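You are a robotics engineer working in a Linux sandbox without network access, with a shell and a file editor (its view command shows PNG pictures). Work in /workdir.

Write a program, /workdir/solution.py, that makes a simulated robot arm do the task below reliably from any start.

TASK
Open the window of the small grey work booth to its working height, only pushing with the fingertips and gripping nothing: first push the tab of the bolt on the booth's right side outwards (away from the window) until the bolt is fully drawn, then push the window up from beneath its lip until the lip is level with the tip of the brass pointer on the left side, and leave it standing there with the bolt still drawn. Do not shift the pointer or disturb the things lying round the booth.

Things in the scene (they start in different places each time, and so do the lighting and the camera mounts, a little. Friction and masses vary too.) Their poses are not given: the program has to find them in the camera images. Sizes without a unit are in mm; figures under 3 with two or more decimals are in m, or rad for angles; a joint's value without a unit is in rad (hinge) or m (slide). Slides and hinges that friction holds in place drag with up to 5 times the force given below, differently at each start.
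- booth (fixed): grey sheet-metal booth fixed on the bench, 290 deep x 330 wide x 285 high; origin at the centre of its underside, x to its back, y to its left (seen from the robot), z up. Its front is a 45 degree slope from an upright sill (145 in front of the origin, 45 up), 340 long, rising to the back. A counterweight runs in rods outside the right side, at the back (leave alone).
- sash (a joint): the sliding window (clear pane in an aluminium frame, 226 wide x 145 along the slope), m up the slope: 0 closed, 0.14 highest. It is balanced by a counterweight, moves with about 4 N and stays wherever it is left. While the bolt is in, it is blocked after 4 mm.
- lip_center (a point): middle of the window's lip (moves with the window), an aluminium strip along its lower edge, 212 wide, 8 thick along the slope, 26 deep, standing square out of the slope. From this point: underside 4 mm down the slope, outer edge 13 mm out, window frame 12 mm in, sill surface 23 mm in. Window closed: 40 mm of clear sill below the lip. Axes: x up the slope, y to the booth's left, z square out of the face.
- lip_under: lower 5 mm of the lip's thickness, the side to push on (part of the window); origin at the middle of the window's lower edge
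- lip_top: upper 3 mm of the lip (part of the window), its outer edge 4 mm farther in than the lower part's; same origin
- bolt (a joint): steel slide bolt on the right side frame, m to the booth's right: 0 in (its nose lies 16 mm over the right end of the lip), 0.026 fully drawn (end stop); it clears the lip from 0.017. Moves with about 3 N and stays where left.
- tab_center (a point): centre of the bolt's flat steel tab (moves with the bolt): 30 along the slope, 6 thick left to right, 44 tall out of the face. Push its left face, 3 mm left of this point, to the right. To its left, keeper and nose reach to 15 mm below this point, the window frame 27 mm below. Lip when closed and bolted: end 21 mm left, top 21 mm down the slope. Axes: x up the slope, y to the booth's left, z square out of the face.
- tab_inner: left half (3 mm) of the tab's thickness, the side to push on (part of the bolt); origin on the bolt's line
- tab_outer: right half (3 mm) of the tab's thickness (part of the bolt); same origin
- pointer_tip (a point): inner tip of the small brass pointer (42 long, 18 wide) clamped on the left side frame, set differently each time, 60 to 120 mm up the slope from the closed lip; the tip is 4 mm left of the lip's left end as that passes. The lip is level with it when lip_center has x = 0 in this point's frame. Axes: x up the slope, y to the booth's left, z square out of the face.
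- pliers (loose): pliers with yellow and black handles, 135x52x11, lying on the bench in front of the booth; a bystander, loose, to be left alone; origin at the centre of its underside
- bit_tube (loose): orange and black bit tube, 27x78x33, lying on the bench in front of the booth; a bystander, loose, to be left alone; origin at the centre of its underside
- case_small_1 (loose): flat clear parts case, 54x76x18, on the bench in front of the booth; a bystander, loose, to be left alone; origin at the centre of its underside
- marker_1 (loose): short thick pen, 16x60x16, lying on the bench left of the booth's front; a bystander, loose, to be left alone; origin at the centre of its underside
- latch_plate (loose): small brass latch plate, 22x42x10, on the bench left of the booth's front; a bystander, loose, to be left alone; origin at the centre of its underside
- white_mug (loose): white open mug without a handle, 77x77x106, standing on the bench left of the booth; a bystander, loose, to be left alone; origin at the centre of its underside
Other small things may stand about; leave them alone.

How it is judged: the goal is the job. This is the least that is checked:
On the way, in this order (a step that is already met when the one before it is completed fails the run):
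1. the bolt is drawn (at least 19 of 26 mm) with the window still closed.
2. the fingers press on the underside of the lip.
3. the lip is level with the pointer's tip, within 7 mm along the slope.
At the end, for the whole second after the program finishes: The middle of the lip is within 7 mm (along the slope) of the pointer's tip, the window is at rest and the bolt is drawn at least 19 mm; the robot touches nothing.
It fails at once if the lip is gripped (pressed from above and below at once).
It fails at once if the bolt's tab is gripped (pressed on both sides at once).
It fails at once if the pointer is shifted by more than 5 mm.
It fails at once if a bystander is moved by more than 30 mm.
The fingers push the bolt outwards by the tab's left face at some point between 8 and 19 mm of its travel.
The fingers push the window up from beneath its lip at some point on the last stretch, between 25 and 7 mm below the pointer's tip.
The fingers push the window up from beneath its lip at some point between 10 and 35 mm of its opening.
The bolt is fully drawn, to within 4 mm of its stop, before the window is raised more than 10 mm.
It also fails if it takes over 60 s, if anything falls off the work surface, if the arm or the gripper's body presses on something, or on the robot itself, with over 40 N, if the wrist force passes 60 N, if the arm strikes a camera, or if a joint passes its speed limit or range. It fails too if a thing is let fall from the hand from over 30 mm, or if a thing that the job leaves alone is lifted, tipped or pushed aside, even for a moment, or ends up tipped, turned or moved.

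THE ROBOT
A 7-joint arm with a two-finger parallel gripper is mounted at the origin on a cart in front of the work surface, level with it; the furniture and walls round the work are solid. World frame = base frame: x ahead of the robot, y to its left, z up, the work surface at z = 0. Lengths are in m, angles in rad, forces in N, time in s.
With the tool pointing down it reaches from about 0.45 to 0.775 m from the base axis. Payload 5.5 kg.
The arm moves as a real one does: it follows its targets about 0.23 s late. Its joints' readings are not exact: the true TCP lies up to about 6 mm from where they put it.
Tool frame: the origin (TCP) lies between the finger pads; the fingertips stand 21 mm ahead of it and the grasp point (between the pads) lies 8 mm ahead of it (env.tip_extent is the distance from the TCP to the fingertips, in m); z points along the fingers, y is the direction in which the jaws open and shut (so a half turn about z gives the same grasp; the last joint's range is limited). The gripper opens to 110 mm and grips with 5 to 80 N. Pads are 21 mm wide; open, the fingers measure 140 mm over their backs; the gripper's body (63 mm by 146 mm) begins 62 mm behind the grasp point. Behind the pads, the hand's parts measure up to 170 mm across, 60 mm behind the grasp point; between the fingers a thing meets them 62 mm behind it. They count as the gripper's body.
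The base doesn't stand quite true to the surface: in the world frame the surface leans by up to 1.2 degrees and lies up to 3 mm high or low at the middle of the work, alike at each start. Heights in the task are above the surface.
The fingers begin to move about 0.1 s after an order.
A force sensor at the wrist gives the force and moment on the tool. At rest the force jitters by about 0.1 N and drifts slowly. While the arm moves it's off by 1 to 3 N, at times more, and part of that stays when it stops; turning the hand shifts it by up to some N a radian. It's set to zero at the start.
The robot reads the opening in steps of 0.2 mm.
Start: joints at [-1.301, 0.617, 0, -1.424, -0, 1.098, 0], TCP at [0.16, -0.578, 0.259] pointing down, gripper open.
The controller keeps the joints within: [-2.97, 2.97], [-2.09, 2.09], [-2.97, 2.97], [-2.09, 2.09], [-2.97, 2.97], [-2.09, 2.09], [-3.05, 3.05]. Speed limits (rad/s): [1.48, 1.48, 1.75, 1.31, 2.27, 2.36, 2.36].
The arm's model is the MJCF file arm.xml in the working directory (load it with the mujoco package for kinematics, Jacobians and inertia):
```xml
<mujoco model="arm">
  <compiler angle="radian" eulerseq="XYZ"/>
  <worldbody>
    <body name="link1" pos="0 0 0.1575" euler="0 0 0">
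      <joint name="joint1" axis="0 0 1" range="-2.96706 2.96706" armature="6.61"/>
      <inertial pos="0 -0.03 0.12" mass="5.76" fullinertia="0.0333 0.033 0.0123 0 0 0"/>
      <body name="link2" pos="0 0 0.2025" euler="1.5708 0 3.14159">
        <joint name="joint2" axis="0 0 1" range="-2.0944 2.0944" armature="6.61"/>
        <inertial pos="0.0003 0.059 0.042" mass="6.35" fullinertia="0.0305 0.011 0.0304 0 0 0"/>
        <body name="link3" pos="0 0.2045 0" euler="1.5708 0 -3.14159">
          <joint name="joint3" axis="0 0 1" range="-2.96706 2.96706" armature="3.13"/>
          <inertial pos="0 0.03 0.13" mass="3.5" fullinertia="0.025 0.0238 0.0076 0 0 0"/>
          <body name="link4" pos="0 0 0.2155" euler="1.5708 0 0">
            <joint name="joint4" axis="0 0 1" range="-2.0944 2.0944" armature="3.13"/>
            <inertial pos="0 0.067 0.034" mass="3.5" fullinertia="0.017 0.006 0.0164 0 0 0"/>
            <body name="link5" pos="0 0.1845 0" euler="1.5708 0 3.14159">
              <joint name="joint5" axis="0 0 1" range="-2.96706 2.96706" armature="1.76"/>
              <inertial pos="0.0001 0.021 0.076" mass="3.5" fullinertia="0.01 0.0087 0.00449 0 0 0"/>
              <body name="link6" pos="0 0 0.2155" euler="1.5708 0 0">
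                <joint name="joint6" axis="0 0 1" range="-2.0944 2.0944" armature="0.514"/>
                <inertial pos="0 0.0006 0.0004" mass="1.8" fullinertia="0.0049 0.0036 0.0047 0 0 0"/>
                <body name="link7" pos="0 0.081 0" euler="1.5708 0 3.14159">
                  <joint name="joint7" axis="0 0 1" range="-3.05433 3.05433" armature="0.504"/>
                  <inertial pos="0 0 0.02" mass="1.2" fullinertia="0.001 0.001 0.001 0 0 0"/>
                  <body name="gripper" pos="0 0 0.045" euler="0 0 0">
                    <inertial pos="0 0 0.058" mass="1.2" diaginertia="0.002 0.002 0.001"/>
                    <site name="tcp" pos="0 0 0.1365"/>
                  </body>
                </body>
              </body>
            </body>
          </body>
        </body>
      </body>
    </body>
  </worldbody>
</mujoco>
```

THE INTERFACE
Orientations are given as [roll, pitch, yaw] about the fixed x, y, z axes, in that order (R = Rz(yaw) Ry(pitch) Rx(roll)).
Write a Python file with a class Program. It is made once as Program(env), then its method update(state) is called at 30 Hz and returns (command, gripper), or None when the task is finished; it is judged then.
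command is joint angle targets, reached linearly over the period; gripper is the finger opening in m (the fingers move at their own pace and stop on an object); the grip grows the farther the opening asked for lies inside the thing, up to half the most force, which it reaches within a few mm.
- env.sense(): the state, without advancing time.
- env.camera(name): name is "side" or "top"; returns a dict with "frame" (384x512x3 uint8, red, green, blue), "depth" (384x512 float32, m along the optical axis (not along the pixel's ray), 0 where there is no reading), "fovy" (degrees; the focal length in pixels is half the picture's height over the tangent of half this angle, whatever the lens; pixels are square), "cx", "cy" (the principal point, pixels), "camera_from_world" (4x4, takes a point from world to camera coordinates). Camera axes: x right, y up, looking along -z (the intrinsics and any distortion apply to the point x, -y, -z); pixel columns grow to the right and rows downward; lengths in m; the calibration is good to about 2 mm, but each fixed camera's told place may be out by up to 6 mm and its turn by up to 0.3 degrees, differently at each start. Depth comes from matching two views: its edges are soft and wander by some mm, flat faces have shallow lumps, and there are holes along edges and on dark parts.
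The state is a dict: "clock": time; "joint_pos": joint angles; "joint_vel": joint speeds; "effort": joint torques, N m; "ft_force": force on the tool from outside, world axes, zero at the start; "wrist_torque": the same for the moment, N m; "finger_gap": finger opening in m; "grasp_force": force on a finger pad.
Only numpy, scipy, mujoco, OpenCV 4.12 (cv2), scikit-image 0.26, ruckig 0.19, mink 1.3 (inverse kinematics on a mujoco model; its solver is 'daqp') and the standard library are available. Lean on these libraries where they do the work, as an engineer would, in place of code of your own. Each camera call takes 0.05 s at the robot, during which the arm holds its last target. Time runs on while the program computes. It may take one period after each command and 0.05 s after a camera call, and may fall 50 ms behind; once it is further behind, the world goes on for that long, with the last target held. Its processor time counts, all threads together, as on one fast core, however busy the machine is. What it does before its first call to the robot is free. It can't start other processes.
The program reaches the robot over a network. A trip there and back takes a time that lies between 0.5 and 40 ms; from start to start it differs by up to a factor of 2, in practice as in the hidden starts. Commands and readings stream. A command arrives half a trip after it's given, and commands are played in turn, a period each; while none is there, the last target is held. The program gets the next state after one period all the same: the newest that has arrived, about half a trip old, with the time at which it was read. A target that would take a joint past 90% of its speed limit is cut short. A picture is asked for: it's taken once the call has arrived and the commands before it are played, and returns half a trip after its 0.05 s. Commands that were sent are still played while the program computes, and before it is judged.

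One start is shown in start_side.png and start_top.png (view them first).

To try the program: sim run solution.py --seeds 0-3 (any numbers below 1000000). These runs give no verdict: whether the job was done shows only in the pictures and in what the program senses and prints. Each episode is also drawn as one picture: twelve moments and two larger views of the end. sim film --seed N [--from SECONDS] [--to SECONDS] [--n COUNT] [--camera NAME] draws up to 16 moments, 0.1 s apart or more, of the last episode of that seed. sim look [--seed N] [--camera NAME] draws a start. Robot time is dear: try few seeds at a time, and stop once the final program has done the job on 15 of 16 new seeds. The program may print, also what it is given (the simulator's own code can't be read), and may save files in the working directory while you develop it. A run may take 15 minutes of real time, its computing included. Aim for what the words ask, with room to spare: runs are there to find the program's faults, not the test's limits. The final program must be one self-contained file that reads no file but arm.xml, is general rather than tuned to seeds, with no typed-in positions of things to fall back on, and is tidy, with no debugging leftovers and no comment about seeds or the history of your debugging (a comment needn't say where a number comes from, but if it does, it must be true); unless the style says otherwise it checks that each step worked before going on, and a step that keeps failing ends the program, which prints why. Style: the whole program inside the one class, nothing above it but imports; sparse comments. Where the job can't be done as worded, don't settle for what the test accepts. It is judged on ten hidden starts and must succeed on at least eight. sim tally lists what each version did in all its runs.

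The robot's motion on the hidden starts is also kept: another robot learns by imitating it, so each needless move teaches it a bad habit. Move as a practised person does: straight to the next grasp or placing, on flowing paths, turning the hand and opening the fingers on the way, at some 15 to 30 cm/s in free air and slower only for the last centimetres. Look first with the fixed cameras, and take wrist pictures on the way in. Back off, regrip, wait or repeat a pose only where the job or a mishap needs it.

View /workdir/start_side.png

View /workdir/start_top.png

```bash
cd /workdir; ls -la; sim --help; sim run --help; sim look --help; sim film --help; nproc
```

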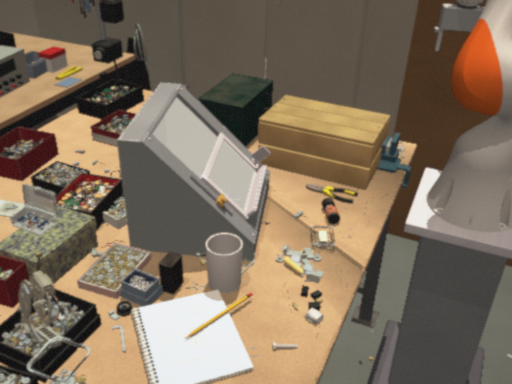

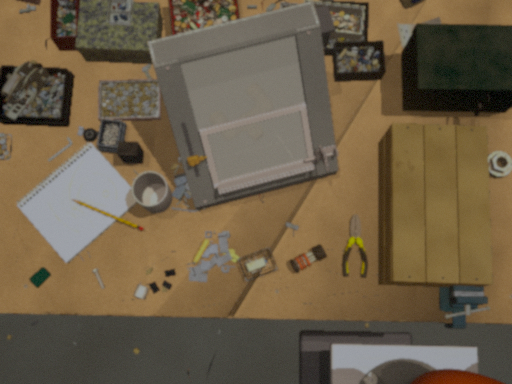

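```text
total 608
drwxr-xr-x  3 agent agent   4096 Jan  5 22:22 .
drwxr-xr-x 23 root  root    4096 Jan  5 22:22 ..
-rw-r--r--  1 agent agent   2241 Jan  1  1970 arm.xml
drwxr-xr-x  2 agent agent   4096 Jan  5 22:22 pics
-rw-r--r--  1 agent agent 301037 Jan  1  1970 start_side.png
-rw-r--r--  1 agent agent 300693 Jan  1  1970 start_top.png
usage: sim [-h] {run,look,film,tally} ...

positional arguments:
  {run,look,film,tally}

options:
  -h, --help            show this help message and exit
usage: sim run [-h] [--seeds SEEDS] [--film] program

positional arguments:
  program

options:
  -h, --help     show this help message and exit
  --seeds SEEDS
  --film
usage: sim look [-h] [--seed SEED] [--camera CAMERA]

options:
  -h, --help       show this help message and exit
  --seed SEED
  --camera CAMERA
usage: sim film [-h] [--seed SEED] [--from START] [--to STOP] [--n N]
                [--camera CAMERA]

options:
  -h, --help       show this help message and exit
  --seed SEED
  --from START
  --to STOP
  --n N
  --camera CAMERA
4
```

```bash
cd /workdir; mkdir -p data; cat > grab.py <<'E'
import numpy as np, pickle, time, glob
class Program:
    def __init__(s, env):
        s.env=env
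        d={n:[env.camera(n) for _ in range(3)] for n in ("top","side")}
        d['state']=env.sense()
        h=int(abs(d['top'][0]['camera_from_world']).sum()*1e7)%100000
        pickle.dump(d,open(f'data/g{h}.pkl','wb'))
        print(h, env.tip_extent, d['state'], [a for a in dir(env) if not a.startswith('_')])
        for n in ("top","side"):
            print({k:v for k,v in d[n][0].items() if k not in('frame','depth')})
    def update(s,st): return None
E
sim run grab.py --seeds 0-5; ls data pics
```

```text
seed 0: ran (1.84 s)
  peaks (forces smoothed over 0.04 s; joint_speed as a share of its limit): {'wrist_N': 0.03, 'joint_speed': 0.0}
  printed:
    82801 0.021 {'clock': 0.525, 'joint_pos': array([-1.30100854e+00,  6.17345910e-01,  4.63210351e-06, -1.42437249e+00,
           -2.25954978e-06,  1.09830292e+00, -2.42247874e-05]), 'joint_vel': array([-0.00033944,  0.00077975, -0.00094834, -0.00014363,  0.0002692 ,
            0.00027945, -0.0008944 ]), 'effort': array([-1.39170141e-01, -6.05132932e+01, -4.63471813e-01,  2.45031064e+01,
           -6.39690369e-01,  5.06288710e-02, -1.00318945e-02]), 'ft_force': array([-0.01373189,  0.01250351, -0.05002589]), 'wrist_torque': array([ 0.00348079, -0.0090248 , -0.00172573]), 'grasp_force': 0.0, 'finger_gap': 0.110547} ['Unreachable', 'camera', 'sense', 'tip_extent']
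    {'fovy': 34.10537410335874, 'cx': 250.58614198838347, 'cy': 198.5821846681762, 'camera_from_world': array([[-0.00430098, -0.99996781,  0.00677411,  0.36046843],
           [ 0.97649496, -0.00274   ,  0.2155228 , -0.48116514],
           [-0.2154973 ,  0.00754184,  0.97647531, -1.31133145],
           [ 0.        ,  0.        ,  0.        ,  1.        ]])}
    {'fovy': 37.91426987789251, 'cx': 258.78376198877663, 'cy': 195.40972283662012, 'camera_from_world': array([[-0.92863277, -0.37073197, -0.01410601,  0.54392832],
           [ 0.18393559, -0.49308709,  0.85031336, -0.00215721],
           [-0.32219384,  0.78703426,  0.52608764, -1.49745551],
           [ 0.        ,  0.        ,  0.        ,  1.        ]])}
seed 1: ran (1.81 s)
  peaks (forces smoothed over 0.04 s; joint_speed as a share of its limit): {'wrist_N': 0.03, 'joint_speed': 0.0}
  printed:
    56000 0.021 {'clock': 0.4917, 'joint_pos': array([-1.30099664e+00,  6.17295014e-01, -2.14607051e-05, -1.42443186e+00,
           -8.86718969e-06,  1.09827993e+00, -2.14374492e-05]), 'joint_vel': array([ 3.93951607e-05,  1.53197308e-05, -1.56003713e-04, -3.48069733e-04,
           -2.43157652e-04, -1.18314452e-03, -1.45680716e-03]), 'effort': array([-1.41847808e-01, -6.05109504e+01, -4.57674739e-01,  2.45001868e+01,
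           -6.37019020e-01,  3.58642454e-02,  3.91043056e-03]), 'ft_force': array([ 0.00650663, -0.07836133, -0.07423558]), 'wrist_torque': array([-0.00571414, -0.01517874,  0.00468542]), 'grasp_force': 0.0, 'finger_gap': 0.110547} ['Unreachable', 'camera', 'sense', 'tip_extent']
    {'fovy': 34.10537410335874, 'cx': 250.58614198838347, 'cy': 198.5821846681762, 'camera_from_world': array([[-0.01900818, -0.99978036,  0.0088274 ,  0.34966045],
           [ 0.98130112, -0.016964  ,  0.19172987, -0.44307975],
           [-0.19153801,  0.01230678,  0.98140804, -1.31999605],
           [ 0.        ,  0.        ,  0.        ,  1.        ]])}
    {'fovy': 37.91426987789251, 'cx': 258.78376198877663, 'cy': 195.40972283662012, 'camera_from_world': array([[-0.93511269, -0.3542542 , -0.00825927,  0.53505154],
           [ 0.18542391, -0.50905361,  0.84052507,  0.007461  ],
           [-0.30196395,  0.7844542 ,  0.54170969, -1.51815011],
           [ 0.        ,  0.        ,  0.        ,  1.        ]])}
seed 2: ran (1.78 s)
  peaks (forces smoothed over 0.04 s; joint_speed as a share of its limit): {'wrist_N': 0.03, 'joint_speed': 0.0}
  printed:
    50001 0.021 {'clock': 0.4667, 'joint_pos': array([-1.30102418e+00,  6.17294250e-01, -2.05628040e-05, -1.42444499e+00,
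           -9.39235170e-06,  1.09832155e+00, -1.07920067e-05]), 'joint_vel': array([-9.92333715e-05, -8.98681315e-05, -4.56699787e-04,  6.44243757e-04,
           -1.07351606e-03, -1.02617320e-03, -5.45757989e-05]), 'effort': array([-1.41157667e-01, -6.05119776e+01, -4.58142177e-01,  2.45089371e+01,
           -6.32129999e-01,  4.99196939e-02,  4.03669645e-04]), 'ft_force': array([ 0.07402542, -0.05109417, -0.01619081]), 'wrist_torque': array([-0.00477982,  0.00561187,  0.01130485]), 'grasp_force': 0.0, 'finger_gap': 0.110547} ['Unreachable', 'camera', 'sense', 'tip_extent']
    {'fovy': 34.10537410335874, 'cx': 250.58614198838347, 'cy': 198.5821846681762, 'camera_from_world': array([[-0.02449551, -0.99969732, -0.00228813,  0.35834541],
           [ 0.97730354, -0.02442844,  0.2104306 , -0.4581288 ],
           [-0.2104228 ,  0.00291841,  0.97760612, -1.33893509],
           [ 0.        ,  0.        ,  0.        ,  1.        ]])}
    {'fovy': 37.91426987789251, 'cx': 258.78376198877663, 'cy': 195.40972283662012, 'camera_from_world': array([[-0.92685372, -0.37465064, -0.02406416,  0.57862495],
           [ 0.18325736, -0.50744373,  0.84197245,  0.00471476],
           [-0.32765673,  0.77597536,  0.5389836 , -1.49490077],
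           [ 0.        ,  0.        ,  0.        ,  1.        ]])}
seed 3: ran (1.82 s)
  peaks (forces smoothed over 0.04 s; joint_speed as a share of its limit): {'wrist_N': 0.03, 'joint_speed': 0.0}
  printed:
    31353 0.021 {'clock': 0.5, 'joint_pos': array([-1.30102611e+00,  6.17260600e-01, -3.23849394e-05, -1.42437128e+00,
           -3.00208550e-05,  1.09833295e+00,  3.56998020e-05]), 'joint_vel': array([ 3.30148069e-04,  9.06734578e-04,  1.91038434e-04, -1.50246973e-03,
           -8.72945470e-05, -1.10357303e-03, -1.17492020e-03]), 'effort': array([-1.40263938e-01, -6.05045693e+01, -4.59413707e-01,  2.45019918e+01,
           -6.25981413e-01,  3.30980390e-02, -1.05775934e-03]), 'ft_force': array([-0.01498   , -0.00707117, -0.0539866 ]), 'wrist_torque': array([0.00319797, 0.00037351, 0.00669341]), 'grasp_force': 0.0, 'finger_gap': 0.110547} ['Unreachable', 'camera', 'sense', 'tip_extent']
    {'fovy': 34.10537410335874, 'cx': 250.58614198838347, 'cy': 198.5821846681762, 'camera_from_world': array([[-1.22586140e-02, -9.99924776e-01,  4.10823417e-04,
             3.52225638e-01],
           [ 9.80052709e-01, -1.19334867e-02,  1.98379131e-01,
            -4.60024006e-01],
           [-1.98359305e-01,  2.83448179e-03,  9.80125273e-01,
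            -1.33660708e+00],
           [ 0.00000000e+00,  0.00000000e+00,  0.00000000e+00,
             1.00000000e+00]])}
    {'fovy': 37.91426987789251, 'cx': 258.78376198877663, 'cy': 195.40972283662012, 'camera_from_world': array([[-0.91195979, -0.40964019,  0.02289663,  0.56595464],
           [ 0.23968242, -0.48663607,  0.84008194, -0.01785706],
           [-0.332989  ,  0.77160887,  0.54197608, -1.49500232],
           [ 0.        ,  0.        ,  0.        ,  1.        ]])}
seed 4: ran (1.77 s)
  peaks (forces smoothed over 0.04 s; joint_speed as a share of its limit): {'wrist_N': 0.03, 'joint_speed': 0.0}
  printed:
    41807 0.021 {'clock': 0.4583, 'joint_pos': array([-1.30097168e+00,  6.17324630e-01, -2.66739355e-05, -1.42437337e+00,
           -2.61128281e-05,  1.09827678e+00,  2.38548564e-05]), 'joint_vel': array([-1.12375775e-03,  1.15175364e-04, -9.00691430e-04, -4.29909399e-04,
            9.84307206e-06,  4.46377570e-05,  3.19022226e-04]), 'effort': array([-1.44536872e-01, -6.05153053e+01, -4.54418514e-01,  2.45075321e+01,
           -6.29031504e-01,  3.96559328e-02,  1.56608502e-03]), 'ft_force': array([-0.04624448, -0.02676615, -0.10915681]), 'wrist_torque': array([0.00020907, 0.0104921 , 0.00443687]), 'grasp_force': 0.0, 'finger_gap': 0.110547} ['Unreachable', 'camera', 'sense', 'tip_extent']
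    {'fovy': 34.10537410335874, 'cx': 250.58614198838347, 'cy': 198.5821846681762, 'camera_from_world': array([[-7.17655845e-02, -9.97421237e-01, -7.59158870e-04,
             3.70317106e-01],
           [ 9.73509665e-01, -7.02107393e-02,  2.17599136e-01,
            -4.59698108e-01],
           [-2.17091301e-01,  1.48770807e-02,  9.76037929e-01,
            -1.30489369e+00],
           [ 0.00000000e+00,  0.00000000e+00,  0.00000000e+00,
             1.00000000e+00]])}
    {'fovy': 37.91426987789251, 'cx': 258.78376198877663, 'cy': 195.40972283662012, 'camera_from_world': array([[-0.91729927, -0.39764342,  0.02101798,  0.56078751],
           [ 0.22653385, -0.47771223,  0.84880707, -0.04172152],
           [-0.327482  ,  0.78337139,  0.52828477, -1.50946592],
           [ 0.        ,  0.        ,  0.        ,  1.        ]])}
seed 5: ran (1.84 s)
  peaks (forces smoothed over 0.04 s; joint_speed as a share of its limit): {'wrist_N': 0.03, 'joint_speed': 0.0}
  printed:
    27507 0.021 {'clock': 0.525, 'joint_pos': array([-1.30101062e+00,  6.17354080e-01,  2.50418634e-05, -1.42438082e+00,
           -8.04747523e-06,  1.09828363e+00, -2.67051835e-05]), 'joint_vel': array([-4.84405381e-05,  7.20620379e-04,  5.46238595e-04, -2.48099123e-04,
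            8.77763791e-04,  1.53870485e-04,  8.81866790e-04]), 'effort': array([-1.35329076e-01, -6.05112863e+01, -4.46863194e-01,  2.45054576e+01,
           -6.29683065e-01,  4.04206259e-02, -3.90434939e-03]), 'ft_force': array([ 0.13890516, -0.01303033, -0.05584014]), 'wrist_torque': array([0.00614484, 0.00734391, 0.00207795]), 'grasp_force': 0.0, 'finger_gap': 0.110547} ['Unreachable', 'camera', 'sense', 'tip_extent']
    {'fovy': 34.10537410335874, 'cx': 250.58614198838347, 'cy': 198.5821846681762, 'camera_from_world': array([[-0.03631897, -0.99933837,  0.0019369 ,  0.35989729],
           [ 0.97430052, -0.03497774,  0.22251979, -0.46076959],
           [-0.22230482,  0.00996881,  0.97492625, -1.33549174],
           [ 0.        ,  0.        ,  0.        ,  1.        ]])}
    {'fovy': 37.91426987789251, 'cx': 258.78376198877663, 'cy': 195.40972283662012, 'camera_from_world': array([[-0.93384789, -0.35705844, -0.02091364,  0.55558823],
           [ 0.17908167, -0.51738227,  0.83680663,  0.02673909],
           [-0.30960922,  0.77770486,  0.54709897, -1.49385082],
           [ 0.        ,  0.        ,  0.        ,  1.        ]])}
6 run
data:
g27507.pkl
g31353.pkl
g41807.pkl
g50001.pkl
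g56000.pkl
g82801.pkl

pics:
```

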